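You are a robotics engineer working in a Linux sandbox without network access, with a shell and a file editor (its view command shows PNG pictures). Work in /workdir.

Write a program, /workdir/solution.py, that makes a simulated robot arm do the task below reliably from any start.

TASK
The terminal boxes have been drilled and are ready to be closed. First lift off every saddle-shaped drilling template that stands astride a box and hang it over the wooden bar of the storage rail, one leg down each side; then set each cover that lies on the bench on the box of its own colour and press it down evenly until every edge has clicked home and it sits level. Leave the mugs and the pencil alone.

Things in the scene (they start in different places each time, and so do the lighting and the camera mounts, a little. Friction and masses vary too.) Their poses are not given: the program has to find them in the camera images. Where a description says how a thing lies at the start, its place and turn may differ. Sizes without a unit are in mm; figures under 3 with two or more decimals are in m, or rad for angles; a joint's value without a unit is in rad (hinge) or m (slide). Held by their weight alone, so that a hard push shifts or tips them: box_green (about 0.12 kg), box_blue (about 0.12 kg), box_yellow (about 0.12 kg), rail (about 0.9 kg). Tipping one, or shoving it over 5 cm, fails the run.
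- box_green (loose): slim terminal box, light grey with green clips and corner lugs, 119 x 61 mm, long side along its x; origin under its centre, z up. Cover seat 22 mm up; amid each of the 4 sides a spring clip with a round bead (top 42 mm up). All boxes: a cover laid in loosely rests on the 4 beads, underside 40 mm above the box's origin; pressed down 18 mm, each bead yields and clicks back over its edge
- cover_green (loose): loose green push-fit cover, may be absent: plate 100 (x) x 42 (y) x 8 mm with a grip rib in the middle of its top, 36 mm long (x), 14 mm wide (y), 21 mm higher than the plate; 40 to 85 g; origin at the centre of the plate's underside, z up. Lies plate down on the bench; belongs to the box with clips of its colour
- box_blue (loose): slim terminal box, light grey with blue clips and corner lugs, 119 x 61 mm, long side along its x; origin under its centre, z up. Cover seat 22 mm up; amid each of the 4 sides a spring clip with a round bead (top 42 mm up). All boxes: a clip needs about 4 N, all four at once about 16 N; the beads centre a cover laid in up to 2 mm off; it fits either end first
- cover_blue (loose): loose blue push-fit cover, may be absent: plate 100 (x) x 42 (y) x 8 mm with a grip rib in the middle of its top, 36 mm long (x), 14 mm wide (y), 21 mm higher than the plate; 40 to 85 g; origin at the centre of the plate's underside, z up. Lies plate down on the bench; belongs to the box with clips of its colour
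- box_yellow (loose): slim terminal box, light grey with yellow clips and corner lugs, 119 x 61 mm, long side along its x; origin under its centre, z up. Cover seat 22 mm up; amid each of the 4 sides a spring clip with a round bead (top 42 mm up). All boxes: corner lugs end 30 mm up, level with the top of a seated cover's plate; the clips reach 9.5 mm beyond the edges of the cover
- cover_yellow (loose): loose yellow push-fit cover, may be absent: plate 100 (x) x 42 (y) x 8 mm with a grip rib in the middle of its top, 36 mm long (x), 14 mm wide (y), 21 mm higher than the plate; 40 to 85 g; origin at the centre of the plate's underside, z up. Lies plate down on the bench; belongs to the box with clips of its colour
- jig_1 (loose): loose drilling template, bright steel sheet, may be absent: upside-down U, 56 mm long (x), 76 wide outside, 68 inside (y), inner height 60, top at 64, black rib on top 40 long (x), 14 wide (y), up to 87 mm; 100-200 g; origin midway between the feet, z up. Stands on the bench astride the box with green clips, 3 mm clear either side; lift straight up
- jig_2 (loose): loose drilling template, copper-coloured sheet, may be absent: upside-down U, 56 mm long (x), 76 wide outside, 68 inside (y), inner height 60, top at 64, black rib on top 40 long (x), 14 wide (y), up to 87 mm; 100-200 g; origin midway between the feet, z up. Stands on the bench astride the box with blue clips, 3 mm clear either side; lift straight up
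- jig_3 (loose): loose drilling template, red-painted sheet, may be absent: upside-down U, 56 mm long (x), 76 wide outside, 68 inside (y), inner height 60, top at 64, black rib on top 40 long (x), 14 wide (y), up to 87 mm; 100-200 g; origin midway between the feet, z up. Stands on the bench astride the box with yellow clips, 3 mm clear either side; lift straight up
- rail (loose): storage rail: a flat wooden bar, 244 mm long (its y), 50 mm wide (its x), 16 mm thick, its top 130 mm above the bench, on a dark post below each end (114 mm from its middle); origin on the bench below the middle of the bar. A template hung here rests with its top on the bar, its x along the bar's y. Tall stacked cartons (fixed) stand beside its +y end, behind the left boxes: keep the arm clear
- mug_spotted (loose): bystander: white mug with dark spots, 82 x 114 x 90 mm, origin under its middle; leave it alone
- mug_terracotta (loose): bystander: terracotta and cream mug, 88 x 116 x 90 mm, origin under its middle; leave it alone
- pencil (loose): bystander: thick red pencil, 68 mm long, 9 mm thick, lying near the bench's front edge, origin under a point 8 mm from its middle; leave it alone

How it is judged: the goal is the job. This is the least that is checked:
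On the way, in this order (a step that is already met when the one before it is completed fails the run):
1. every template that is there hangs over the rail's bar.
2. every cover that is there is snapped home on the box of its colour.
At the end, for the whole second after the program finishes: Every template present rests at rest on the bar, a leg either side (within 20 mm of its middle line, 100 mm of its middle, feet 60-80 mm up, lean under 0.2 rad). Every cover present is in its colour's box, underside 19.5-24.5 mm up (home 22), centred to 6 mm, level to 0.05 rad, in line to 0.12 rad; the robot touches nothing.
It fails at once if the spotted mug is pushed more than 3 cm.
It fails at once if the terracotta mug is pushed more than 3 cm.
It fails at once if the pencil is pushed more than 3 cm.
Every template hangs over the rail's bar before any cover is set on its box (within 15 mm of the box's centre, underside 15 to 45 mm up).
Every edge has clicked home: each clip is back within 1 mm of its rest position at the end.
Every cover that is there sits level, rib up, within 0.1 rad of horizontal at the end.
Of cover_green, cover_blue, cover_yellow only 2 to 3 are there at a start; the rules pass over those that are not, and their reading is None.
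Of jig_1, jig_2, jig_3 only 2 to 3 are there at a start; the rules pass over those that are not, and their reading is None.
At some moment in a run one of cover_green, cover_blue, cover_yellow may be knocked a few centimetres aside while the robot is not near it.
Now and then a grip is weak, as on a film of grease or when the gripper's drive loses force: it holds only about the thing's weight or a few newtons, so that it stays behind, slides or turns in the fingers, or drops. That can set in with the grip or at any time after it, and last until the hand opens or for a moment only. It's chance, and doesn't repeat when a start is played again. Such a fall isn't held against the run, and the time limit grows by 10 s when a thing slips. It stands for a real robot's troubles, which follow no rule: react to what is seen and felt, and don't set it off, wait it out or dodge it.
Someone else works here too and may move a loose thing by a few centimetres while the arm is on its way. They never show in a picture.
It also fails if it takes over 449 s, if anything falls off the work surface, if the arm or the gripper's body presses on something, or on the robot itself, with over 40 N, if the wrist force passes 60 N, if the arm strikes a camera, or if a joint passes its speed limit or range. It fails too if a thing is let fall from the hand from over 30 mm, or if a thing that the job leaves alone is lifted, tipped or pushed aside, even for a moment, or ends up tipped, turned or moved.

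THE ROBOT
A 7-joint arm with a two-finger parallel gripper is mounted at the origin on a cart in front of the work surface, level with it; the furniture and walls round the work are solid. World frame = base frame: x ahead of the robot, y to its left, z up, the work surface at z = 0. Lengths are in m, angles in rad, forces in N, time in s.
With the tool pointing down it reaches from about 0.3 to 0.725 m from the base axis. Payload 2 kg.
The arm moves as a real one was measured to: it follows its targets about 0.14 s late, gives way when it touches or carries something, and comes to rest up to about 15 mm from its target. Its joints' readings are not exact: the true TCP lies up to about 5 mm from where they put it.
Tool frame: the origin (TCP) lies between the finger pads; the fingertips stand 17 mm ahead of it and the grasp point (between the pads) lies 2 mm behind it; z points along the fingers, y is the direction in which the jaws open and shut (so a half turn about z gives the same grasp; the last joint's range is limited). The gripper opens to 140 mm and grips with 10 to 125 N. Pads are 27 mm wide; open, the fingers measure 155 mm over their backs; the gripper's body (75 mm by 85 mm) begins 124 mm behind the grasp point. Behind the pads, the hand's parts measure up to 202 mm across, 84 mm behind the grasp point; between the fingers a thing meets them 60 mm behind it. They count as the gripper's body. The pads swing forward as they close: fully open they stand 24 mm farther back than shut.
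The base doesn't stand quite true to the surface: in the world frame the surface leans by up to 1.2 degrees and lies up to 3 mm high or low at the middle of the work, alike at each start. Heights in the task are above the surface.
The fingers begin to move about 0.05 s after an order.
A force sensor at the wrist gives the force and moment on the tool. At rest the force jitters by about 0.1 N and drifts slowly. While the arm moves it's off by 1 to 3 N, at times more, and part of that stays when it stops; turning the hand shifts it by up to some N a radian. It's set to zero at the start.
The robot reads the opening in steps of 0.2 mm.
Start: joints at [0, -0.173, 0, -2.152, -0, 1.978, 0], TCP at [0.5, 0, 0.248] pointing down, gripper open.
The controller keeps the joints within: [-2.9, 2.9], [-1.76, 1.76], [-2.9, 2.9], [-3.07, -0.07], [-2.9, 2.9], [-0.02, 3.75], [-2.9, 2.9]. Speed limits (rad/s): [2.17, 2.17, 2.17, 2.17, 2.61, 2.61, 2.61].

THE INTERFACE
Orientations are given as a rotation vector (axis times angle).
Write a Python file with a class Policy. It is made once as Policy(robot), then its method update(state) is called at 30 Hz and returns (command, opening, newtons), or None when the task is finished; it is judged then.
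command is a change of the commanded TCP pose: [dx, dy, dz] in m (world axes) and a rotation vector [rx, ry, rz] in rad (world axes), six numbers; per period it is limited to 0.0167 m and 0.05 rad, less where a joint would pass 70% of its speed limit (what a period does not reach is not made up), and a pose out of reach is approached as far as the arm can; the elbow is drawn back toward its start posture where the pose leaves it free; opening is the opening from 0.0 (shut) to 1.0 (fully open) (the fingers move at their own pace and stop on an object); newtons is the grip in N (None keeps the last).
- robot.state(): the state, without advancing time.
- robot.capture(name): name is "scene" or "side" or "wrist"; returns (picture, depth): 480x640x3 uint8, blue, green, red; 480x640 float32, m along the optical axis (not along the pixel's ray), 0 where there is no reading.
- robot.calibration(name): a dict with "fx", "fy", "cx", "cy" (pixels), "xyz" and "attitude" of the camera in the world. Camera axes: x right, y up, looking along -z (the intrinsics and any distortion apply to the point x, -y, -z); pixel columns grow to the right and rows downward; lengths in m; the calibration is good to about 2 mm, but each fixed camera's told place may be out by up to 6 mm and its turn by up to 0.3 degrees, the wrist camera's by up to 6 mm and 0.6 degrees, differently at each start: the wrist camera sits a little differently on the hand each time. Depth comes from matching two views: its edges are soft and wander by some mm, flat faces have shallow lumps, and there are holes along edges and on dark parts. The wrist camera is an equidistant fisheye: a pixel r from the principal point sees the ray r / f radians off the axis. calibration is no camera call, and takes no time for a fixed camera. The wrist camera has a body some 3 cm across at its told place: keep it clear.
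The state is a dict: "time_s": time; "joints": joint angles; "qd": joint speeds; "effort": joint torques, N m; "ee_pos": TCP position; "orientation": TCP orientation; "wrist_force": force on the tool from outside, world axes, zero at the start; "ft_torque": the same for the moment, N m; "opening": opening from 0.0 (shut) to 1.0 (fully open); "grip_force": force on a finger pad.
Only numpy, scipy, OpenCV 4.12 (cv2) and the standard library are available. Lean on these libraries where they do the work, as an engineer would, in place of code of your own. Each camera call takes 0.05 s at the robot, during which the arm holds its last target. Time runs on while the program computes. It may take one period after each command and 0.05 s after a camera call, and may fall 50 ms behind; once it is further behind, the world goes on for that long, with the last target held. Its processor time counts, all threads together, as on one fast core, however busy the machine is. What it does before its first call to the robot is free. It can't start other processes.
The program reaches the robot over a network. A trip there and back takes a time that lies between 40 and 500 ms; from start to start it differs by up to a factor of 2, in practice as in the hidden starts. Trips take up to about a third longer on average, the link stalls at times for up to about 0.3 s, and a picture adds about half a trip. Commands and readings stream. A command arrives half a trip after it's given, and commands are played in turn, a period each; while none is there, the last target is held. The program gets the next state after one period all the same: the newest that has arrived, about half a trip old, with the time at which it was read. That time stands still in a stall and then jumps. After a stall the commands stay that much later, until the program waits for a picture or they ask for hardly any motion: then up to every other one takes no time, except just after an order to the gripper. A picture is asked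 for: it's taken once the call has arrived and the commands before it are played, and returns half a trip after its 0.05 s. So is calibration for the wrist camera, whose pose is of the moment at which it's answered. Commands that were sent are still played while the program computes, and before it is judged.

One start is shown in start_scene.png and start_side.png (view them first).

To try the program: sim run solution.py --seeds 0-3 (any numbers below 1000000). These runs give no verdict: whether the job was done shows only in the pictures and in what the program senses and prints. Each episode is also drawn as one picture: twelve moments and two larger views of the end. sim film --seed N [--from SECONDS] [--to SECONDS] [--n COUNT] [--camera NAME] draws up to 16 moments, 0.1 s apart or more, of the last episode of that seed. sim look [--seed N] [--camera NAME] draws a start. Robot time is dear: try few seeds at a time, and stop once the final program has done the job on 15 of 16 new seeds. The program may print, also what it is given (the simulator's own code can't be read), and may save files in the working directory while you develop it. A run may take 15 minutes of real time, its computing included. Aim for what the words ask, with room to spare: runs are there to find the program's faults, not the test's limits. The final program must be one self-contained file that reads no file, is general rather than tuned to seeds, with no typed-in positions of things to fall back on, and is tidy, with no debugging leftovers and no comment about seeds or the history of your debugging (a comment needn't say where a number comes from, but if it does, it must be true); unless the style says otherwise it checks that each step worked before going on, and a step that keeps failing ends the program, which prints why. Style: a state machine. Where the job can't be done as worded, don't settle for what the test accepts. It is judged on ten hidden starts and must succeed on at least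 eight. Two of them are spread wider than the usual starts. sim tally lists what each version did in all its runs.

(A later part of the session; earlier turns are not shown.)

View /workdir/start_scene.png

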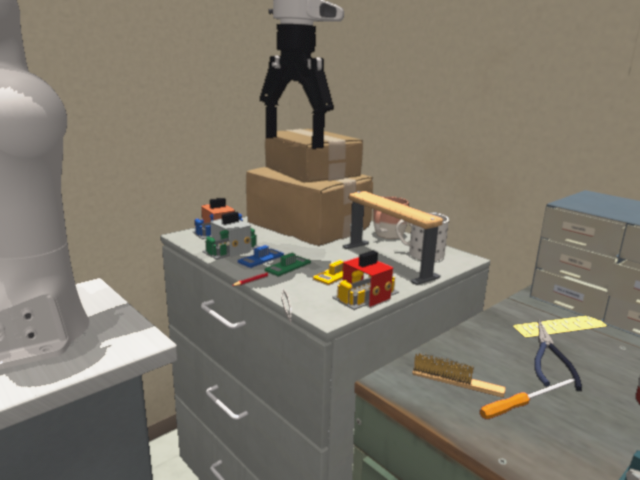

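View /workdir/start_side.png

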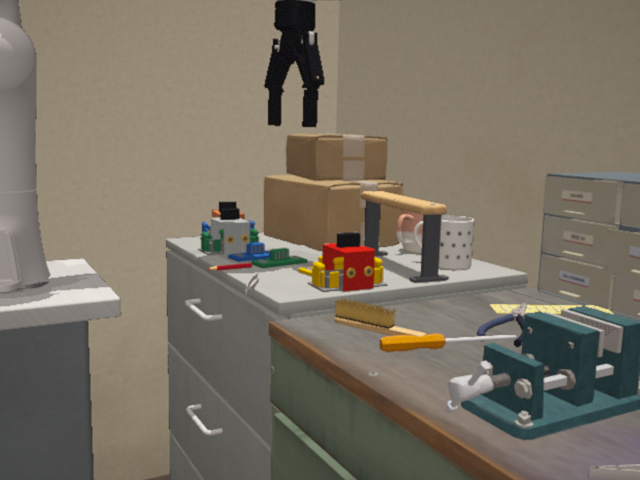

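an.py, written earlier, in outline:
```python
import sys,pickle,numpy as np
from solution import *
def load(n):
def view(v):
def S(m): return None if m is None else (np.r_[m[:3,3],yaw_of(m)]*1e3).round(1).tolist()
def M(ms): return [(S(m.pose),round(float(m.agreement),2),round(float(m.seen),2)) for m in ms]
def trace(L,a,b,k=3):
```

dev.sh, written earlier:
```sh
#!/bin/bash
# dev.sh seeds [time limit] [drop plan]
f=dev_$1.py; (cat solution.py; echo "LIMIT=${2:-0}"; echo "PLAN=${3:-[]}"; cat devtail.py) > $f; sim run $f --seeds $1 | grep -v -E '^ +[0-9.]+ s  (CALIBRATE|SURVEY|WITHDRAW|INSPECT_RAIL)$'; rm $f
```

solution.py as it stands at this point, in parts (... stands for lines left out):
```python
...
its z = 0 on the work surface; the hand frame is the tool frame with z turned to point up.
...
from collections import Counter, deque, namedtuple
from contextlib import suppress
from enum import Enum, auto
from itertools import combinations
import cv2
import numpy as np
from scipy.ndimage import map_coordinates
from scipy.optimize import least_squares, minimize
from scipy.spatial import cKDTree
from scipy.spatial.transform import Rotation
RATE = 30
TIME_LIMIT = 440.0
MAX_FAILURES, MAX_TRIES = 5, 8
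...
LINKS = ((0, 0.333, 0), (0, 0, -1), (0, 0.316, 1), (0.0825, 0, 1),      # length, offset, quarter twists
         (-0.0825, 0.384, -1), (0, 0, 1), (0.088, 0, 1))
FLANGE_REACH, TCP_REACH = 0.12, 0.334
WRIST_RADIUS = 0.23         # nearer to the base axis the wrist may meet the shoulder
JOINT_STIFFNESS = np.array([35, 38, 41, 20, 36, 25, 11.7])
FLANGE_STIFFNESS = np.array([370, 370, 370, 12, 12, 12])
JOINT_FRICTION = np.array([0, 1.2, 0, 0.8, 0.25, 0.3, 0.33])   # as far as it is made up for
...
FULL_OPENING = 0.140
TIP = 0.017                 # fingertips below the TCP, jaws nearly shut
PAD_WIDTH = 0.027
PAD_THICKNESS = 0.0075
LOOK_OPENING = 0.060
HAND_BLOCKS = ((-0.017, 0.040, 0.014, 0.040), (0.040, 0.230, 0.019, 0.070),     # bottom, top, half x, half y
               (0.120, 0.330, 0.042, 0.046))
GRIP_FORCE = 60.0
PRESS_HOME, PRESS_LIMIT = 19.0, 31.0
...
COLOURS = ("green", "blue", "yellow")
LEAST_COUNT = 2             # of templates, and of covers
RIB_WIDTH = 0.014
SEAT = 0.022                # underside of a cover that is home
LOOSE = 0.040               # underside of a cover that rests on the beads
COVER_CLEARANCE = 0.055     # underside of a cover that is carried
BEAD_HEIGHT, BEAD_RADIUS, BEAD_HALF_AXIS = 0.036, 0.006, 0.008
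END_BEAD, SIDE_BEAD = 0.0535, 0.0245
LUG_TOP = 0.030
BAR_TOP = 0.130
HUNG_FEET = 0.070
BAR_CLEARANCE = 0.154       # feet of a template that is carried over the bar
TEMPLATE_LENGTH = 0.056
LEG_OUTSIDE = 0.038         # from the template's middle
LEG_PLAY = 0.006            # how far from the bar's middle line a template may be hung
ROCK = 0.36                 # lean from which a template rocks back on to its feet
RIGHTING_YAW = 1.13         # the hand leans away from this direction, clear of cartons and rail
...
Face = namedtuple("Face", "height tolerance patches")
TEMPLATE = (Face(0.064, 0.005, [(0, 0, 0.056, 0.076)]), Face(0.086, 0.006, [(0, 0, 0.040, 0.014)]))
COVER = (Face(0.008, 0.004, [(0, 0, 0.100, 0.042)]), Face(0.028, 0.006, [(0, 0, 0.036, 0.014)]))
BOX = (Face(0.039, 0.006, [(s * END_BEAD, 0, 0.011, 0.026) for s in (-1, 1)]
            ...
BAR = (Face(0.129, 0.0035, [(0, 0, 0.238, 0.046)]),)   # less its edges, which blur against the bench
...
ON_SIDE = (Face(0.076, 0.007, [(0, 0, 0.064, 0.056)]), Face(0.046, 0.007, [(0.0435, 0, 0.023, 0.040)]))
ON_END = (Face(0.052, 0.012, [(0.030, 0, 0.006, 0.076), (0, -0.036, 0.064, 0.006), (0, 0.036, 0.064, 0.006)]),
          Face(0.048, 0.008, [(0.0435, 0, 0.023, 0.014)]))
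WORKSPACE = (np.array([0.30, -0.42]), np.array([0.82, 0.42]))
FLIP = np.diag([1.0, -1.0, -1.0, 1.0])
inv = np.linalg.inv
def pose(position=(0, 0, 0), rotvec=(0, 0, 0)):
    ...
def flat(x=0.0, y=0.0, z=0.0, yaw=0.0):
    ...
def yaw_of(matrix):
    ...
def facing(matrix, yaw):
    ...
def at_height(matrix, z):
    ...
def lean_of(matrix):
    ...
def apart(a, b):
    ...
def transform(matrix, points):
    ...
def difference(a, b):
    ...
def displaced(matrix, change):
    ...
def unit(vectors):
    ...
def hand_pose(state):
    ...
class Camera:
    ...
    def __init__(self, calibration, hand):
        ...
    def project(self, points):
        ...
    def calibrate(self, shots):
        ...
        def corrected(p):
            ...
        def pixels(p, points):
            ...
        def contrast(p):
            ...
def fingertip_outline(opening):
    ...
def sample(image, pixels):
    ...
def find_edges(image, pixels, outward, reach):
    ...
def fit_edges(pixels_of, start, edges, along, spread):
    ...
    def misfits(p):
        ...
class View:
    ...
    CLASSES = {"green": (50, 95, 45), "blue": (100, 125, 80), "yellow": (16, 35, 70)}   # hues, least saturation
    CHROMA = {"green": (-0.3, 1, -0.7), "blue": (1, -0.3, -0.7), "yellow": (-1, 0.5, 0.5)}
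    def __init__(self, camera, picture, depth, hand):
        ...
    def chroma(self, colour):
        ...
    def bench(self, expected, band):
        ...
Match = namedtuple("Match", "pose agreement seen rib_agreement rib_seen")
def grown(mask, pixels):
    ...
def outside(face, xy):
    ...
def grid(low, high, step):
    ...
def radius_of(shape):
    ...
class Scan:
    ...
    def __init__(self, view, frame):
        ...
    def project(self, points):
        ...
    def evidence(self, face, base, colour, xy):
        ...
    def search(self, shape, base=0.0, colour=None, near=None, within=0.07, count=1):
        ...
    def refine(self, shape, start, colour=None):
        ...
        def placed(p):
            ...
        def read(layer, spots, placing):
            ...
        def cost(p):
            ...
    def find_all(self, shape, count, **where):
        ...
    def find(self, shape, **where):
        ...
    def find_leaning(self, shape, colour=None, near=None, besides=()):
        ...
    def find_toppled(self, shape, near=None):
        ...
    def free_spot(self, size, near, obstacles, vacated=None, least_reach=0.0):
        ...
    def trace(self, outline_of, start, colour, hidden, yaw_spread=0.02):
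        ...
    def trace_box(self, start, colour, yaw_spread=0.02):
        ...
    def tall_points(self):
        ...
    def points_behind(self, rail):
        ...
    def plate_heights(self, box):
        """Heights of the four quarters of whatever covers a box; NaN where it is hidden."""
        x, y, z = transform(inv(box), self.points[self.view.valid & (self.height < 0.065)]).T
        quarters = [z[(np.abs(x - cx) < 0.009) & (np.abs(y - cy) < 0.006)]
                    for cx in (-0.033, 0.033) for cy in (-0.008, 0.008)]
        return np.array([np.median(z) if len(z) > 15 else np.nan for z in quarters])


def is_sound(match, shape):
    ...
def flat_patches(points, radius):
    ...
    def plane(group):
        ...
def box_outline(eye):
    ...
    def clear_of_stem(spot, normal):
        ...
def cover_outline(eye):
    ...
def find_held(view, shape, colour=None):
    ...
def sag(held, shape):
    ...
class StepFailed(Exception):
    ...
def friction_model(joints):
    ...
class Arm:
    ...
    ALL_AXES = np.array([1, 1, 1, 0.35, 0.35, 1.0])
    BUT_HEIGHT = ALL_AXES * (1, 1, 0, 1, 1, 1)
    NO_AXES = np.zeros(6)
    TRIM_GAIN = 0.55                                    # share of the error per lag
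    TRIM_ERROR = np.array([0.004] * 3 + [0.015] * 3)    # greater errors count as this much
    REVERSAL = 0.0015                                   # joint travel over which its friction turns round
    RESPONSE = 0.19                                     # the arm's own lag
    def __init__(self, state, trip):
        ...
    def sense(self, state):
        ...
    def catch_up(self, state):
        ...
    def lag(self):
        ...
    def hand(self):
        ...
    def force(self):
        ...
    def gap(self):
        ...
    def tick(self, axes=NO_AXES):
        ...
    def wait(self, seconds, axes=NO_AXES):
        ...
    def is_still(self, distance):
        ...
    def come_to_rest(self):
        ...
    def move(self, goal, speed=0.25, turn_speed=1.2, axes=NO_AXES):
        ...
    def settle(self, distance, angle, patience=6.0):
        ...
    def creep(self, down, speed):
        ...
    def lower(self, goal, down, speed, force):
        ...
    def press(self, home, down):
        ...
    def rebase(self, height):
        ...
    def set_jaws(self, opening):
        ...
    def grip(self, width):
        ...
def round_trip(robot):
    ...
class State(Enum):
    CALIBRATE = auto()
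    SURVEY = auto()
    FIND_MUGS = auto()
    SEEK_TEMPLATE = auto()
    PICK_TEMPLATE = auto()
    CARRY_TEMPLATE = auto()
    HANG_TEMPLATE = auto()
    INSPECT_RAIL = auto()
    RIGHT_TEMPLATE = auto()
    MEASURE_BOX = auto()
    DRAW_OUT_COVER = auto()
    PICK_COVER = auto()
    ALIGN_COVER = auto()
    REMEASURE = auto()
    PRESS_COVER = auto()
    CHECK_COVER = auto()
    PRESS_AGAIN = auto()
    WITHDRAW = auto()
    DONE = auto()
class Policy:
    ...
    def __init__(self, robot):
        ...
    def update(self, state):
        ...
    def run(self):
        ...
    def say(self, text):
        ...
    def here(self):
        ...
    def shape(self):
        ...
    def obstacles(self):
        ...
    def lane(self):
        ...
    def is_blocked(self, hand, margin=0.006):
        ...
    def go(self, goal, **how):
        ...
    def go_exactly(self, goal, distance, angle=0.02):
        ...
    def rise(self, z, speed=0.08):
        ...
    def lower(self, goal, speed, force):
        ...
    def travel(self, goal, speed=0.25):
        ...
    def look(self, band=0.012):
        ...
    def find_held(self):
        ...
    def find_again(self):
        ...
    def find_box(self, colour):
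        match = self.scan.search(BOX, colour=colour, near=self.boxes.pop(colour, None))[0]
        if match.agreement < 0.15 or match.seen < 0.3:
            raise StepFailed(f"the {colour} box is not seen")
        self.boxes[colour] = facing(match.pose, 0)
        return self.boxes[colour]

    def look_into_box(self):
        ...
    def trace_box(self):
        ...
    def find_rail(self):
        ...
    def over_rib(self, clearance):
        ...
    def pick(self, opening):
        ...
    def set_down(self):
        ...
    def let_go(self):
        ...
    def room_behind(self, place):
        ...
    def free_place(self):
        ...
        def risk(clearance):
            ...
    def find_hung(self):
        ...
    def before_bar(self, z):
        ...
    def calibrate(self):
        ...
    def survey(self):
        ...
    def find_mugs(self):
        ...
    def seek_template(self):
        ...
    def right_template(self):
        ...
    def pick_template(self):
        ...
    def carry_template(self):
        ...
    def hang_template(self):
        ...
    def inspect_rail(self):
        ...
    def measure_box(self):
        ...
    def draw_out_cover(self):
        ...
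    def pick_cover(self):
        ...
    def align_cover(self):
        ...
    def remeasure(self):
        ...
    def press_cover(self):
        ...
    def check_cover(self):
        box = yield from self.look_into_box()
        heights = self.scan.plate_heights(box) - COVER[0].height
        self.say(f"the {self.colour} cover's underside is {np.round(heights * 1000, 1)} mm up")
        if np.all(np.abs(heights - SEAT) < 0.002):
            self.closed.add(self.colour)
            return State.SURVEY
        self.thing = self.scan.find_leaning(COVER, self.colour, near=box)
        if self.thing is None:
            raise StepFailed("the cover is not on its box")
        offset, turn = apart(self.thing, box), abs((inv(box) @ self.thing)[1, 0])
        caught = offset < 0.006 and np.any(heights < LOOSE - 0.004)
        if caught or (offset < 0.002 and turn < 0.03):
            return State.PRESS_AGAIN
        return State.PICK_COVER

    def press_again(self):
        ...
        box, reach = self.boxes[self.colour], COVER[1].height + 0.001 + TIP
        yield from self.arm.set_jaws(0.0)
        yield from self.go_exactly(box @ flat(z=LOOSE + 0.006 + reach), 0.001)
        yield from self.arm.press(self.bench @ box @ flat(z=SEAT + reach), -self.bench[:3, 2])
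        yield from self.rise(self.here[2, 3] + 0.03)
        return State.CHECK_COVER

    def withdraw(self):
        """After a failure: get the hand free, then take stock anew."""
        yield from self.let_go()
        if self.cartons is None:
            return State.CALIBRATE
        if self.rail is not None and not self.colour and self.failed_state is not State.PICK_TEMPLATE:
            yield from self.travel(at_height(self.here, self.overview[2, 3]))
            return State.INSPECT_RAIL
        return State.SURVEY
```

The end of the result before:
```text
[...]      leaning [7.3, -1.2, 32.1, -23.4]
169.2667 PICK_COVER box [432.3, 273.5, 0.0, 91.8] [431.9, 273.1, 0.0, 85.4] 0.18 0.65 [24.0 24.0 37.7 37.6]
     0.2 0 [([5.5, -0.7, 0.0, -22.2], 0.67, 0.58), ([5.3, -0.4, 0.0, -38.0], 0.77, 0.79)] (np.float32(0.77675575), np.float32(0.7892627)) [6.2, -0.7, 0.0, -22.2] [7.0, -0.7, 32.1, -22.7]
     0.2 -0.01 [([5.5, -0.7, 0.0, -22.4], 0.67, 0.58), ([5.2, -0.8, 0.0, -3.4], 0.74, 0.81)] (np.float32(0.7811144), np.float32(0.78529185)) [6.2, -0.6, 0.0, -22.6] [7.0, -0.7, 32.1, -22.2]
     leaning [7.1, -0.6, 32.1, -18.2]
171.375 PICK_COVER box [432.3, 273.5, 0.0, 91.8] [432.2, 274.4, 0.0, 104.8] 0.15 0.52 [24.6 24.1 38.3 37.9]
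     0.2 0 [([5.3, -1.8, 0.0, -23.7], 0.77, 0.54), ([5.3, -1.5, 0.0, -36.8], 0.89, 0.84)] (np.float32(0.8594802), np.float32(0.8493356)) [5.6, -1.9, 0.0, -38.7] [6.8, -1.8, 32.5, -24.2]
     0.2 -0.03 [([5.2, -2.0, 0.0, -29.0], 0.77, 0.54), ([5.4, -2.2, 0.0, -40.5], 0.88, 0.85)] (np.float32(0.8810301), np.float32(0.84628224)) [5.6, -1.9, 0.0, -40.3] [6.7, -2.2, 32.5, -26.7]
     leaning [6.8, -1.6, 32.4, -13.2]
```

```bash
cd /workdir && python3 - <<'E'
s=open('solution.py').read()
def rep(a,b,n=1):
    global s
    assert s.count(a)==n,(a,s.count(a))
    s=s.replace(a,b)
rep("if match.agreement < 0.15 or match.seen < 0.3:","if match.agreement < 0.05 or match.seen < 0.3:")
a=s.index("        self.thing = self.scan.find_leaning(COVER, self.colour, near=box)"); b=s.index("    def withdraw(self):")
s=s[:a]+'''        caught = SEAT - 0.002 < heights.mean() < LOOSE - 0.003      # the side clips have hold of it
        if caught:
            slope = (heights[2:].mean() - heights[:2].mean()) / (2 * PLATE_QUARTER)
            frame = box @ pose((0, 0, heights.mean()), (0, -np.arctan(slope), 0))
            found = Scan(self.view, self.bench @ frame).find(COVER, colour=self.colour, near=np.eye(4), within=0.02)
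            if found is not None:
                self.thing = frame @ found
                return State.PRESS_AGAIN
        self.thing = self.scan.find_leaning(COVER, self.colour, near=box)
        if self.thing is None:
            raise StepFailed("the cover is not on its box")
        return State.PICK_COVER

    def press_again(self):
        """A cover that has clicked in only in part cannot be lifted without its box. It is gripped
        towards its high end, drawn to the middle while the box is held down, and pressed."""
        box = self.boxes[self.colour]
        slope = self.thing[2, 0]
        offset = np.clip(0.15 * slope, -0.016, 0.016)
        plate = (self.thing @ flat(offset, 0, COVER[0].height))[:3, 3]
        grasp = flat(*plate[:2], plate[2] + PAD_WIDTH / 2 * abs(slope) + TIP, yaw_of(box))
        self.arm.opening = RIB_WIDTH + 0.010
        yield from self.go_exactly(flat(z=0.026) @ grasp, 0.001)
        yield from self.lower(flat(z=0.001) @ grasp, 0.03, 5.0)
        yield from self.arm.grip(RIB_WIDTH)
        self.arm.holding = False
        yield from self.lower(flat(z=-0.008) @ grasp, 0.012, 7.0)
        home = box @ flat(offset, 0, SEAT + COVER[0].height + TIP)
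        yield from self.go_exactly(at_height(home, self.here[2, 3]), 0.001)
        yield from self.rise(self.here[2, 3])
        yield from self.arm.come_to_rest()
        yield from self.arm.press(self.bench @ home, -self.bench[:3, 2])
        yield from self.arm.set_jaws(RIB_WIDTH + 0.005)
        yield from self.rise(self.here[2, 3] + 0.05)
        return State.CHECK_COVER

'''+s[b:]
rep("for cx in (-0.033, 0.033)","for cx in (-PLATE_QUARTER, PLATE_QUARTER)")
rep("LUG_TOP = 0.030\n","LUG_TOP = 0.030\nPLATE_QUARTER = 0.033       # where a cover's height is read, either side of its rib\n")
open('solution.py','w').write(s)
E
cat > extra_pa.py <<'E'

_pc=Policy.press_cover
def _press(s):
    s.once=getattr(s,'once',0)+1; mode=MODES[s.once-1] if s.once<=len(MODES) else None
    if mode is None: return (yield from _pc(s))
    print('   INJECT',mode); box=s.boxes[s.colour]
    if mode[0]=='weak':
        home=s.bench@box@flat(z=SEAT)@inv(s.held)
        yield from s.lower(box@flat(z=LOOSE)@inv(s.held),.01,2.5); yield from s.arm.set_jaws(.016)
        return (yield from _pc(s))
    g=box@flat(mode[1],mode[2],LOOSE+.005)@inv(s.held)
    yield from s.go_exactly(g,.001)
    yield from s.lower(flat(z=-.005)@g,.01,2.5); yield from s.arm.set_jaws(.02); yield from s.rise(.11)
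    if mode[0]=='push':
        reach=COVER[1].height+.001+TIP
        yield from s.arm.set_jaws(0.0)
        yield from s.go_exactly(box@flat(mode[3],0,LOOSE+.006+reach),.001)
        yield from s.arm.press(s.bench@box@flat(z=SEAT+reach),-s.bench[:3,2]); yield from s.rise(s.here[2,3]+.03)
    return State.CHECK_COVER
Policy.press_cover=_press
E
(echo "MODES=[('push',0,0,0),('lay',0,.006),('weak',),('push',0,0,.022)]"; cat extra_pa.py) > xa.py
(echo "MODES=[('lay',.008,0),('push',0,0,-.022),('weak',)]"; cat extra_pa.py) > xb.py
(./dev.sh 16 0 "[]" xa.py > o16.txt 2>&1 &  ./dev.sh 18 0 "[]" xb.py > o18.txt 2>&1; wait); cat o16.txt o18.txt
```

```text
seed 16: ran (442.0 s, 13.26 s of it while the program computed)
  peaks (forces smoothed over 0.04 s; joint_speed as a share of its limit): {'wrist_N': 38.75, 'joint_speed': 0.51}; upsets: ['rail was moved 20 mm at 8.8 s']
  printed:
       6.0 s  FIND_MUGS
      45.0 s  1 of 3 templates hang on the bar
      76.4 s  2 of 3 templates hang on the bar
     111.7 s  3 of 3 templates hang on the bar
     121.3 s  PICK_COVER
     131.3 s  PICK_COVER failed: the grip is weak
     140.9 s  PICK_COVER
     152.6 s  ALIGN_COVER
       INJECT ('push', 0, 0, 0)
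     176.0 s  the green cover's underside is [23.7 23.8 38.1 37.8] mm up
     176.0 s  PRESS_AGAIN
     200.0 s  the green cover's underside is [24.2 24.1 38.  37.6] mm up
     200.0 s  PRESS_AGAIN
     221.3 s  the green cover's underside is [23.6 23.6 38.2 37.7] mm up
     221.3 s  PRESS_AGAIN
     244.7 s  the green cover's underside is [24.3 24.1 37.9 37.7] mm up
     244.7 s  PRESS_AGAIN
     268.8 s  the green cover's underside is [24.  24.1 37.7 37.6] mm up
     268.8 s  PRESS_AGAIN
     292.7 s  the green cover's underside is [23.7 23.9 38.1 37.7] mm up
     292.7 s  PRESS_AGAIN
     317.2 s  the green cover's underside is [24.  23.7 37.9 37.6] mm up
     317.2 s  PRESS_AGAIN
     339.2 s  the green cover's underside is [22.3 22.5 22.4 22.4] mm up
     348.0 s  PICK_COVER
     359.4 s  ALIGN_COVER
       INJECT ('lay', 0, 0.006)
     373.0 s  the yellow cover's underside is [40.7 41.7 39.6 40.8] mm up
     373.0 s  PICK_COVER
     382.3 s  ALIGN_COVER
       INJECT ('weak',)
     398.5 s  the yellow cover's underside is [22.5 22.5 22.6 22.4] mm up
     406.5 s  PICK_COVER
     417.1 s  ALIGN_COVER
       INJECT ('push', 0, 0, 0.022)
     437.0 s  the blue cover's underside is [29.3 43.8  6.1 24. ] mm up
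     437.0 s  PICK_COVER
     438.9 s  PICK_COVER failed: the thing is no longer seen
     440.0 s  giving up: out of time
    LOG data/r_531546.pkl
seed 16 drawn, picture: /workdir/pics/film_37_16.png
1 run
seed 18: ran (282.38 s, 19.35 s of it while the program computed)
  peaks (forces smoothed over 0.04 s; joint_speed as a share of its limit): {'wrist_N': 25.1, 'joint_speed': 0.5}; upsets: ['cover_blue knocked at 8.5 s', 'rail was moved 35 mm at 9.8 s']
  printed:
       6.5 s  FIND_MUGS
      27.6 s  PICK_TEMPLATE failed: the grip is weak
      59.0 s  1 of 2 templates hang on the bar
      94.0 s  2 of 2 templates hang on the bar
     103.2 s  PICK_COVER
     116.0 s  ALIGN_COVER
       INJECT ('lay', 0.008, 0)
     128.3 s  the blue cover's underside is [39.2 39.2 41.3 41. ] mm up
     128.3 s  PICK_COVER
     137.6 s  PICK_COVER failed: the grip has gone weak
     153.7 s  PICK_COVER
     164.3 s  ALIGN_COVER
       INJECT ('push', 0, 0, -0.022)
     184.5 s  the blue cover's underside is [22.3  3.2 49.  37.8] mm up
     184.5 s  CHECK_COVER failed: the cover is not on its box
     194.7 s  PICK_COVER
     205.8 s  ALIGN_COVER
       INJECT ('weak',)
     224.3 s  the yellow cover's underside is [22.3 22.2 22.4 22.2] mm up
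     227.8 s  SURVEY failed: a cover is neither on its box nor to be seen rib up
     232.3 s  2 of 2 templates hang on the bar
     236.4 s  SURVEY failed: a cover is neither on its box nor to be seen rib up
     241.3 s  2 of 2 templates hang on the bar
     250.3 s  the blue cover's underside is [20.7  3.8 49.  37.2] mm up
     250.3 s  CHECK_COVER failed: the cover is not on its box
     255.7 s  SURVEY failed: a cover is neither on its box nor to be seen rib up
     260.5 s  2 of 2 templates hang on the bar
     264.6 s  SURVEY failed: a cover is neither on its box nor to be seen rib up
     269.4 s  2 of 2 templates hang on the bar
     273.5 s  SURVEY failed: a cover is neither on its box nor to be seen rib up
     278.0 s  2 of 2 templates hang on the bar
     280.6 s  giving up at SURVEY: a cover is neither on its box nor to be seen rib up
    LOG data/r_974694.pkl
seed 18 drawn, picture: /workdir/pics/film_36_18.png
1 run
```

```bash
cd /workdir && python3 an.py 531546 t 180 198 9 | cut -c1-190; python3 - <<'E'
from an import *
L,V,T=load(531546)
for v in V:
    if 170<v['t']<340:
        w,s=view(v); b0=v['boxes'].get('green')
        m=s.search(BOX,colour='green',near=b0)[0]; box=facing(m.pose,0)
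        h=s.plate_heights(box)-.008
        slope=(h[2:].mean()-h[:2].mean())/.066
        fr=box@pose((0,0,h.mean()),(0,-np.arctan(slope),0))
        f=Scan(w,s.frame@fr).find(COVER,colour='green',near=np.eye(4),within=.02)
        print(v['t'],S(box),round(m.agreement,2),S(f))
E
python3 an.py 531546 t 326 336 9 | cut -c1-190
```

```text
180.03 p [452.5 272.9  78.1] err [ 0.7  0.5 -7.7  0.5 -0.6 -0.2] bias [-4.2  0.1  3.2  6.9  0.4 -2.7] F [-0.9 -0.0  0.8] gap 24.0 0
180.32 p [452.7 273.0  72.1] err [ 0.4  0.4 -3.6  0.9 -0.7 -0.2] bias [-4.0  0.2  3.2  7.0  0.4 -2.8] F [-0.3 -0.6  0.1] gap 24.0 0
180.62 p [453.1 273.2  69.4] err [ 0.1  0.3 -2.0  1.0 -0.8 -0.2] bias [-3.9  0.4  3.2  7.1  0.2 -2.9] F [-0.0 -0.3  0.2] gap 24.0 0
180.93 p [453.3 273.3  68.3] err [-0.2  0.2 -0.9  0.9 -0.3 -0.1] bias [-3.9  0.5  3.2  7.2  0.2 -2.9] F [-0.1 -0.0  0.1] gap 24.0 0
181.22 p [453.4 273.3  67.8] err [-0.2  0.2  0.2  0.9 -0.4 -0.0] bias [-3.9  0.5  2.6  7.3  0.2 -2.9] F [ 0.2 -0.2  0.0] gap 24.0 0
181.53 p [453.6 273.4  68.0] err [-0.4  0.0 -0.1  0.5  0.3 -0.1] bias [-3.9  0.5  2.6  7.3  0.2 -2.9] F [-0.6 -1.1  4.4] gap 10.2 61
181.82 p [453.6 273.4  68.0] err [-0.4  0.1 -3.6  0.5  0.3 -0.1] bias [-3.9  0.5  2.6  7.3  0.2 -2.9] F [-0.7 -1.0  4.3] gap 10.2 61
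182.12 p [453.6 273.4  68.0] err [-0.4  0.2 -7.2  0.5  0.3 -0.0] bias [-3.9  0.5  2.6  7.3  0.2 -2.9] F [-0.7 -1.0  4.3] gap 10.2 61
182.42 p [453.6 273.4  68.0] err [-0.4  0.1 -8.8  0.4  0.4 -0.1] bias [-4.1  0.5  2.6  7.3  0.2 -2.9] F [-1.2 -1.3  5.8] gap 10.2 61
182.72 p [453.6 273.4  67.9] err [ -0.4   0.2 -10.2   0.4   0.5  -0.1] bias [-4.3  0.6  2.6  7.4  0.3 -3.0] F [-1.7 -1.4  7.3] gap 10.2 61
183.03 p [453.6 273.4  67.9] err [ -0.4   0.2 -11.7   0.3   0.7  -0.1] bias [-4.4  0.6  2.6  7.4  0.4 -3.0] F [-2.1 -1.6  8.5] gap 10.2 61
183.32 p [453.6 273.4  67.9] err [ -0.4   0.2 -13.2   0.2   0.8  -0.1] bias [-4.6  0.7  2.6  7.5  0.5 -3.0] F [-2.4 -1.8  9.8] gap 10.2 61
183.62 p [453.6 273.4  67.8] err [ -0.4   0.2 -14.6   0.2   0.8  -0.1] bias [-4.8  0.7  2.6  7.5  0.6 -3.1] F [-2.7 -1.9 10.9] gap 10.2 61
183.92 p [453.6 273.4  67.8] err [ -0.4   0.2 -15.3   0.1   1.0  -0.0] bias [-4.9  0.8  2.6  7.5  0.7 -3.1] F [-3.0 -2.0 12.1] gap 10.2 61
184.22 p [453.6 273.4  67.8] err [-0.9  0.3  0.0  0.1  1.0 -0.0] bias [ -5.1   0.9 -12.7   7.5   0.8  -3.1] F [-3.2 -2.2 12.7] gap 10.2 62
184.53 p [453.6 273.4  67.8] err [-5.6  0.4  0.0  0.1  1.0 -0.0] bias [ -5.3   1.0 -12.7   7.5   1.0  -3.1] F [-3.1 -2.2 12.8] gap 10.2 62
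184.81 p [453.4 273.2  67.8] err [-5.4  0.6 -0.1 -5.1  9.9  0.1] bias [ -6.1   1.2 -12.7   7.2   1.7  -3.1] F [-1.2 -1.5 10.4] gap 10.2 61
185.11 p [453.3 273.2  67.8] err [-5.3  0.6 -0.1 -6.1 11.7  0.0] bias [ -7.6   1.4 -12.7   6.4   3.2  -3.1] F [-1.0 -1.1 10.6] gap 10.2 61
185.43 p [453.3 273.2  67.8] err [-5.3  0.6 -0.1 -6.1 11.8  0.0] bias [ -9.1   1.6 -12.7   5.6   4.8  -3.1] F [-0.3 -1.2 10.2] gap 10.2 61
185.71 p [453.2 273.2  67.8] err [-5.2  0.6 -0.0 -6.1 11.7  0.3] bias [-10.7   1.8 -12.7   4.8   6.3  -3.0] F [ 0.4 -1.3 10.0] gap 10.2 61
186.03 p [453.2 273.2  67.8] err [-5.2  0.6 -0.0 -6.1 11.6  0.6] bias [-12.2   2.1 -12.8   4.0   7.9  -2.8] F [ 1.1 -1.4  9.6] gap 10.2 61
186.32 p [453.1 273.2  67.8] err [-5.1  0.6 -0.0 -6.1 11.6  1.0] bias [-13.7   2.3 -12.8   3.2   9.5  -2.5] F [ 1.6 -1.3  9.4] gap 10.2 61
186.62 p [453.0 273.2  67.8] err [-5.0  0.6 -0.0 -6.1 11.5  1.2] bias [-15.3   2.5 -12.8   2.4  11.0  -2.1] F [ 2.3 -1.4  9.2] gap 10.2 61
186.93 p [453.0 273.2  67.8] err [-5.0  0.6 -0.0 -6.0 11.5  1.3] bias [-16.8   2.7 -12.8   1.5  12.5  -1.6] F [ 3.0 -1.5  8.7] gap 10.2 61
187.22 p [452.6 273.4  67.7] err [-4.6  0.4  0.0 -5.9 11.2  1.1] bias [-18.3   2.9 -12.8   0.7  14.1  -1.2] F [ 3.3 -1.5  8.7] gap 10.2 61
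187.51 p [451.2 274.1  67.8] err [-3.2 -0.3 -0.0 -6.0 10.7  0.9] bias [-19.7   2.9 -12.8  -0.1  15.5  -0.8] F [ 3.1 -1.7  8.7] gap 10.2 61
187.82 p [450.0 274.5  67.7] err [-2.0 -0.7  0.0 -5.9 10.0  0.5] bias [-20.7   2.7 -12.8  -0.9  16.9  -0.5] F [ 2.7 -1.3  8.7] gap 10.2 61
188.12 p [449.2 274.7  67.8] err [-1.2 -0.9  0.0 -5.9  9.7  0.2] bias [-21.2   2.4 -12.8  -1.6  18.2  -0.4] F [ 2.9 -1.2  8.8] gap 10.2 61
188.43 p [448.8 274.8  67.7] err [-0.8 -1.0  0.0 -5.8  9.4 -0.0] bias [-21.6   2.0 -12.8  -2.4  19.5  -0.3] F [ 3.1 -0.9  8.8] gap 10.2 61
188.72 p [448.7 274.8  67.7] err [-0.7 -1.0  0.0 -5.7  9.4 -0.2] bias [-21.9   1.6 -12.7  -3.2  20.7  -0.4] F [ 3.2 -0.8  8.6] gap 10.2 61
189.02 p [448.7 274.8  67.7] err [-0.7 -1.0  0.0 -5.7  9.4 -0.2] bias [-22.1   1.2 -12.7  -4.0  22.0  -0.5] F [ 3.3 -0.8  8.6] gap 10.2 61
189.32 p [448.6 274.9  67.7] err [-0.6 -1.1  0.0 -5.7  9.4 -0.2] bias [-22.4   0.8 -12.7  -4.7  23.3  -0.6] F [ 3.2 -0.8  8.7] gap 10.2 61
189.62 p [448.7 274.8  67.8] err [-0.7 -1.0  0.0 -5.8  9.4 -0.2] bias [-22.6   0.4 -12.7  -5.5  24.5  -0.6] F [ 3.3 -0.7  8.6] gap 10.2 61
189.93 p [448.6 274.8  67.7] err [-0.6 -1.0  0.1 -5.7  9.3 -0.2] bias [-22.9   0.0 -12.7  -6.3  25.8  -0.7] F [ 3.4 -0.7  8.5] gap 10.2 61
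190.22 p [448.5 274.7  67.7] err [-0.5 -0.9  0.0 -5.5  9.0 -0.2] bias [-23.1  -0.3 -12.7  -7.0  27.0  -0.8] F [ 3.4 -0.3  8.4] gap 10.2 61
190.53 p [448.3 274.6  67.7] err [-0.3 -1.0 -0.4 -5.1  8.3 -0.2] bias [-23.2  -0.7   0.0  -7.7  28.2  -0.9] F [3.3 0.1 8.3] gap 10.2 61
190.82 p [444.1 273.1  67.8] err [ 3.9  0.5 -0.0  1.4 -2.8 -1.9] bias [-23.2  -0.7   0.0  -7.8  28.3  -0.9] F [1.2 0.2 2.5] gap 10.2 61
191.12 p [438.8 271.5  67.9] err [  9.2   2.2  -0.1   9.1 -16.0  -4.5] bias [-23.2  -0.7   0.0  -7.8  28.3  -0.9] F [ 1.1 -0.2  1.5] gap 10.2 61
191.42 p [438.8 271.4  67.8] err [  9.2   2.3  -3.4   9.2 -16.1  -4.5] bias [-23.2  -0.7   0.0  -7.8  28.3  -0.9] F [ 1.1 -0.2  1.6] gap 10.2 61
191.72 p [438.8 271.4  67.8] err [  9.2   2.3  -6.7   9.2 -16.1  -4.5] bias [-22.4  -0.3   0.0  -7.1  27.2  -1.8] F [ 1.1 -0.1  2.1] gap 10.2 61
192.03 p [438.8 271.5  67.8] err [  9.2   2.3  -9.9   9.0 -15.8  -4.4] bias [-20.9   0.6   0.0  -5.9  25.2  -3.6] F [ 0.1 -0.6  5.1] gap 10.2 61
192.31 p [438.8 271.5  67.7] err [  9.2   2.3 -13.1   9.0 -15.7  -4.3] bias [-19.3   1.5   0.0  -4.7  23.2  -5.3] F [-0.8 -1.0  6.5] gap 10.2 61
192.62 p [438.9 271.6  67.6] err [  9.1   2.3 -16.3   8.9 -15.6  -0.5] bias [-17.8   2.3   0.0  -3.5  21.2  -5.9] F [-1.7 -1.6  9.0] gap 10.2 61
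192.92 p [438.9 271.6  67.5] err [  9.1   2.3 -19.6   8.9 -15.5   0.4] bias [-16.3   3.2   0.0  -2.3  19.1  -5.9] F [-2.8 -2.1 11.1] gap 10.2 61
193.22 p [439.0 271.7  67.5] err [  9.0   2.2 -22.8   8.7 -15.3   0.4] bias [-14.7   4.0   0.0  -1.1  17.1  -5.7] F [-3.8 -2.8 13.9] gap 10.2 62
193.52 p [439.1 271.7  67.4] err [  8.9   2.2 -26.0   8.6 -15.1   0.5] bias [-13.2   4.8   0.0   0.0  15.1  -5.5] F [-4.7 -3.5 16.2] gap 10.2 62
193.82 p [439.4 271.9  67.4] err [  8.6   2.1 -29.3   8.1 -14.1   0.5] bias [-11.7   5.6   0.0   1.1  13.2  -5.3] F [-5.3 -3.8 17.9] gap 10.2 62
194.12 p [440.0 272.3  67.3] err [  8.1   1.8 -32.5   7.1 -12.5   0.5] bias [-10.2   6.3   0.0   2.1  11.4  -5.1] F [-6.0 -4.9 21.0] gap 10.2 62
194.43 p [440.6 272.6  67.3] err [  7.4   1.5 -35.8   6.2 -10.9   0.5] bias [-8.6  6.9  0.0  3.0  9.8 -4.9] F [-6.6 -5.8 23.1] gap 10.2 63
194.72 p [441.0 272.9  67.2] err [  7.0   1.3 -39.1   5.3  -9.5   0.5] bias [-7.1  7.5  0.0  3.8  8.5 -4.7] F [-7.3 -6.5 25.1] gap 10.2 63
195.03 p [443.4 274.5  67.1] err [  4.6  -0.3 -42.3   1.3  -2.8   0.4] bias [-5.6  7.7  0.0  4.4  7.5 -4.5] F [-7.1 -4.4 27.0] gap 10.2 63
195.32 p [445.2 275.6  67.1] err [  2.8  -1.4 -45.5  -0.8   0.6   0.3] bias [-4.3  7.3  0.0  4.3  7.4 -4.4] F [-7.9 -5.2 28.7] gap 10.2 63
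195.62 p [446.0 276.1  67.0] err [  2.0  -1.9 -48.8  -1.2   1.4   0.1] bias [-3.4  6.7  0.0  4.2  7.6 -4.3] F [-8.5 -6.2 30.7] gap 10.2 63
195.93 p [446.4 276.3  67.0] err [  1.6  -2.0 -52.1  -1.4   1.7  -0.2] bias [-2.7  5.9  0.0  4.0  7.8 -4.4] F [-8.6 -6.9 33.0] gap 10.2 63
196.22 p [446.5 276.4  67.0] err [  1.6  -2.1 -52.0  -1.5   1.9  -0.9] bias [-2.7  5.9  0.0  4.0  7.8 -4.4] F [-9.4 -7.5 35.4] gap 10.2 64
196.52 p [446.6 276.4  67.0] err [ 1.5 -2.1  0.0 -1.6  2.1 -0.9] bias [ -7.0   4.5 -41.0   1.5  12.1  -3.6] F [-9.3 -7.5 35.4] gap 10.2 64
196.82 p [446.5 276.4  67.0] err [ 1.5 -2.1 -0.1 -1.6  2.0 -0.8] bias [-16.8   1.4 -16.4  -4.1  21.8  -2.0] F [-7.6 -6.6 31.6] gap 10.2 63
197.12 p [446.1 276.2  67.5] err [ 1.9 -1.9 -0.5 -1.3  1.5 -0.9] bias [-23.2  -0.7   0.0  -7.8  28.3  -0.9] F [-1.0 -1.9 14.4] gap 10.2 62
197.42 p [440.9 273.1  67.3] err [  7.1   1.2  -0.3   6.6 -11.8  -1.2] bias [-23.2  -0.7   0.0  -7.8  28.3  -0.9] F [ 0.2 -0.4  0.9] gap 18.2 0
197.72 p [434.9 270.3  64.3] err [ 13.1   3.9  11.4  13.5 -23.4  -1.8] bias [-23.2  -0.7   0.0  -7.8  28.3  -0.9] F [ 0.3 -0.3  0.6] gap 19.0 0
176.0417 [432.0, 273.3, 0.0, 81.3] 0.17 [7.6, -0.7, 0.0, -0.4]
200.0417 [420.8, 272.9, 0.0, 87.1] 0.16 [6.3, -0.7, 0.0, 0.2]
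221.2917 [414.8, 273.7, 0.0, 98.3] 0.11 [8.2, -0.7, 0.0, -0.3]
244.6833 [402.2, 272.3, 0.0, 104.6] 0.14 [7.2, -0.7, 0.0, -0.2]
268.7583 [390.1, 269.6, 0.0, 104.6] 0.15 [6.3, 0.1, 0.0, -3.7]
292.7417 [379.0, 268.6, 0.0, 117.0] 0.14 [8.3, -0.7, 0.0, -0.8]
317.175 [365.5, 265.0, 0.0, 114.9] 0.17 [7.3, -0.5, 0.0, 7.8]
339.2333 [357.9, 264.1, 0.0, 118.0] 0.8 [2.4, 2.3, 0.0, -0.1]
326.01 p [386.6 265.9  67.9] err [-5.2  0.1 -0.0 -5.2 10.7 -0.2] bias [ -9.7   1.3 -11.2   3.8   4.7  -3.1] F [-0.4 -0.7  9.3] gap 10.2 61
326.31 p [386.6 265.9  67.9] err [-5.1  0.1 -0.1 -5.2 10.7  0.1] bias [-11.1   1.3 -11.2   3.2   5.9  -3.1] F [ 0.2 -0.7  9.1] gap 10.2 61
326.61 p [386.5 265.9  67.9] err [-5.0  0.1 -0.0 -5.2 10.6  0.5] bias [-12.4   1.3 -11.2   2.6   7.1  -3.0] F [ 0.8 -0.6  8.6] gap 10.2 61
326.91 p [386.4 265.9  67.9] err [-5.0  0.1 -0.0 -5.2 10.6  0.7] bias [-13.7   1.4 -11.2   2.0   8.4  -2.8] F [ 1.4 -0.7  8.4] gap 10.2 61
327.20 p [386.3 265.9  67.9] err [-4.9  0.1 -0.1 -5.2 10.5  1.0] bias [-15.0   1.4 -11.2   1.4   9.6  -2.5] F [ 2.0 -0.7  8.0] gap 10.2 61
327.51 p [386.1 265.9  68.0] err [-4.7  0.1 -0.1 -5.2 10.6  1.0] bias [-16.4   1.4 -11.3   0.8  10.8  -2.2] F [ 2.6 -0.6  7.9] gap 10.2 61
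327.81 p [385.7 266.0  68.0] err [-4.2 -0.0 -0.1 -5.1 10.4  1.0] bias [-17.7   1.5 -11.3   0.2  12.0  -1.8] F [ 2.7 -0.5  8.0] gap 10.2 61
328.11 p [384.7 266.3  67.9] err [-3.2 -0.3 -0.1 -4.9 10.1  1.1] bias [-18.9   1.4 -11.3  -0.4  13.2  -1.5] F [ 2.7 -0.6  7.5] gap 10.2 61
328.41 p [383.5 266.4  67.8] err [-2.0 -0.4  0.0 -4.6  9.6  0.9] bias [-19.8   1.3 -11.4  -1.0  14.4  -1.1] F [ 2.7 -1.0  7.5] gap 10.2 61
328.70 p [382.7 266.4  67.8] err [-1.2 -0.4  0.1 -4.4  9.3  0.6] bias [-20.3   1.1 -11.3  -1.5  15.5  -0.9] F [ 2.9 -0.5  7.3] gap 10.2 61
329.01 p [382.3 266.4  67.8] err [-0.9 -0.4 -6.8 -4.4  9.2  0.2] bias [-20.6   1.0   0.0  -2.0  16.5  -0.8] F [ 2.8 -0.4  7.4] gap 10.2 61
329.30 p [382.3 266.4  67.9] err [-0.8 -0.6 -0.0 -4.5  9.3  0.2] bias [-20.7   1.0   0.0  -2.2  17.0  -0.8] F [ 2.7 -0.5  6.2] gap 10.2 61
329.61 p [375.2 264.7  67.7] err [ 6.3  1.1  0.1  6.4 -6.8 -2.1] bias [-20.7   1.0   0.0  -2.2  17.0  -0.8] F [ 0.7 -0.3  1.2] gap 10.2 60
329.90 p [374.8 264.7  67.7] err [ 6.6  1.2 -1.7  6.9 -7.6 -2.3] bias [-20.7   1.0   0.0  -2.2  17.0  -0.8] F [ 1.3 -0.4  1.3] gap 10.2 60
330.21 p [374.8 264.7  67.7] err [ 6.7  1.2 -5.0  6.9 -7.7 -2.4] bias [-20.7   1.0   0.0  -2.2  17.0  -0.8] F [ 1.2 -0.5  1.4] gap 10.2 60
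330.51 p [374.9 264.7  67.5] err [ 6.6  1.2 -8.1  6.4 -6.9 -2.3] bias [-19.6   1.3   0.0  -1.5  16.3  -1.4] F [ 0.8 -1.3  6.6] gap 10.2 61
330.80 p [374.9 264.8  67.5] err [  6.6   1.2 -11.4   6.3  -6.7  -2.3] bias [-18.2   1.7   0.0  -0.8  15.5  -2.2] F [-0.0 -1.9  7.5] gap 10.2 61
331.11 p [375.0 264.8  67.5] err [  6.5   1.2 -14.7   6.2  -6.6  -2.3] bias [-16.9   2.1   0.0  -0.1  14.7  -3.0] F [-0.6 -2.1  8.4] gap 10.2 61
331.41 p [375.0 264.8  67.4] err [  6.4   1.3 -17.9   6.1  -6.5  -2.3] bias [-15.6   2.5   0.0   0.6  14.0  -3.7] F [-1.4 -2.7 10.8] gap 10.2 61
331.70 p [375.0 264.9  67.4] err [  6.4   1.3 -21.1   6.0  -6.5  -2.1] bias [-14.3   2.9   0.0   1.3  13.2  -4.5] F [-2.4 -3.5 13.4] gap 10.2 61
332.00 p [375.1 264.9  67.3] err [  6.4   1.3 -24.4   5.9  -6.5  -2.0] bias [-12.9   3.3   0.0   2.0  12.5  -5.1] F [-3.2 -4.2 16.1] gap 10.2 62
332.31 p [375.1 265.0  67.2] err [  6.4   1.3 -27.6   5.7  -6.4  -1.9] bias [-11.6   3.7   0.0   2.7  11.7  -5.8] F [-4.2 -5.0 18.7] gap 10.2 62
332.61 p [375.2 265.2  67.2] err [  6.2   1.1 -30.8   5.1  -6.1  -1.5] bias [-10.3   4.0   0.0   3.3  11.0  -6.4] F [-4.9 -5.9 21.3] gap 10.2 62
332.91 p [375.6 265.5  67.1] err [  5.9   0.8 -34.0   4.0  -5.4  -0.7] bias [-9.0  4.3  0.0  3.9 10.3 -6.8] F [-5.8 -6.4 23.7] gap 10.2 62
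333.21 p [375.9 265.7  67.0] err [  5.5   0.6 -37.3   3.0  -4.7   0.0] bias [-7.6  4.6  0.0  4.3  9.7 -6.8] F [-6.6 -6.8 25.4] gap 10.2 63
333.51 p [376.4 266.0  66.9] err [  5.0   0.4 -40.5   1.6  -3.6   0.7] bias [-6.3  4.7  0.0  4.5  9.3 -6.7] F [-7.1 -7.0 28.4] gap 10.2 63
333.81 p [377.4 266.9  66.0] err [  4.1  -0.5 -42.8  -1.1  -1.6  -0.9] bias [-5.0  4.7  0.0  4.6  8.9 -6.7] F [-4.4 -4.5 19.9] gap 10.2 62
334.11 p [384.6 270.1  55.2] err [ -3.2  -3.6 -35.4  -8.4   4.0   3.2] bias [-4.7  3.8  0.0  3.9  9.1 -6.2] F [-1.6 -4.4 22.9] gap 10.2 63
334.40 p [385.3 270.1  55.0] err [ -3.9  -3.6 -38.5  -8.5   3.8   3.5] bias [-6.0  2.6  0.0  2.9  9.5 -5.0] F [-5.6 -5.2 26.9] gap 10.2 64
334.71 p [385.2 270.1  54.9] err [ -3.7  -3.5 -41.7  -8.4   3.7   3.3] bias [-7.3  1.4  0.0  2.0  9.9 -3.9] F [-5.5 -5.3 30.6] gap 10.2 64
335.01 p [385.2 270.0  54.8] err [ -3.7  -3.4 -44.2  -8.4   3.8   2.6] bias [-8.2  0.5  0.0  1.2 10.3 -3.1] F [-6.5 -5.9 34.2] gap 10.2 64
335.31 p [385.2 270.0  54.8] err [ -3.7  -3.4 -44.1  -8.5   3.9   2.0] bias [-8.2  0.5  0.0  1.2 10.3 -3.1] F [-7.2 -6.2 37.6] gap 10.2 65
335.61 p [385.2 270.0  54.8] err [-3.7 -3.4  0.0 -8.5  3.9  1.9] bias [-10.9   0.6 -34.8   0.5  11.7  -2.6] F [-7.2 -6.3 37.7] gap 10.2 65
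335.90 p [385.0 269.9  54.9] err [-3.6 -3.3 -0.1 -8.9  4.5  2.0] bias [-16.8   0.8 -13.9  -1.1  14.9  -1.5] F [-3.2 -2.6 27.5] gap 10.2 64
```

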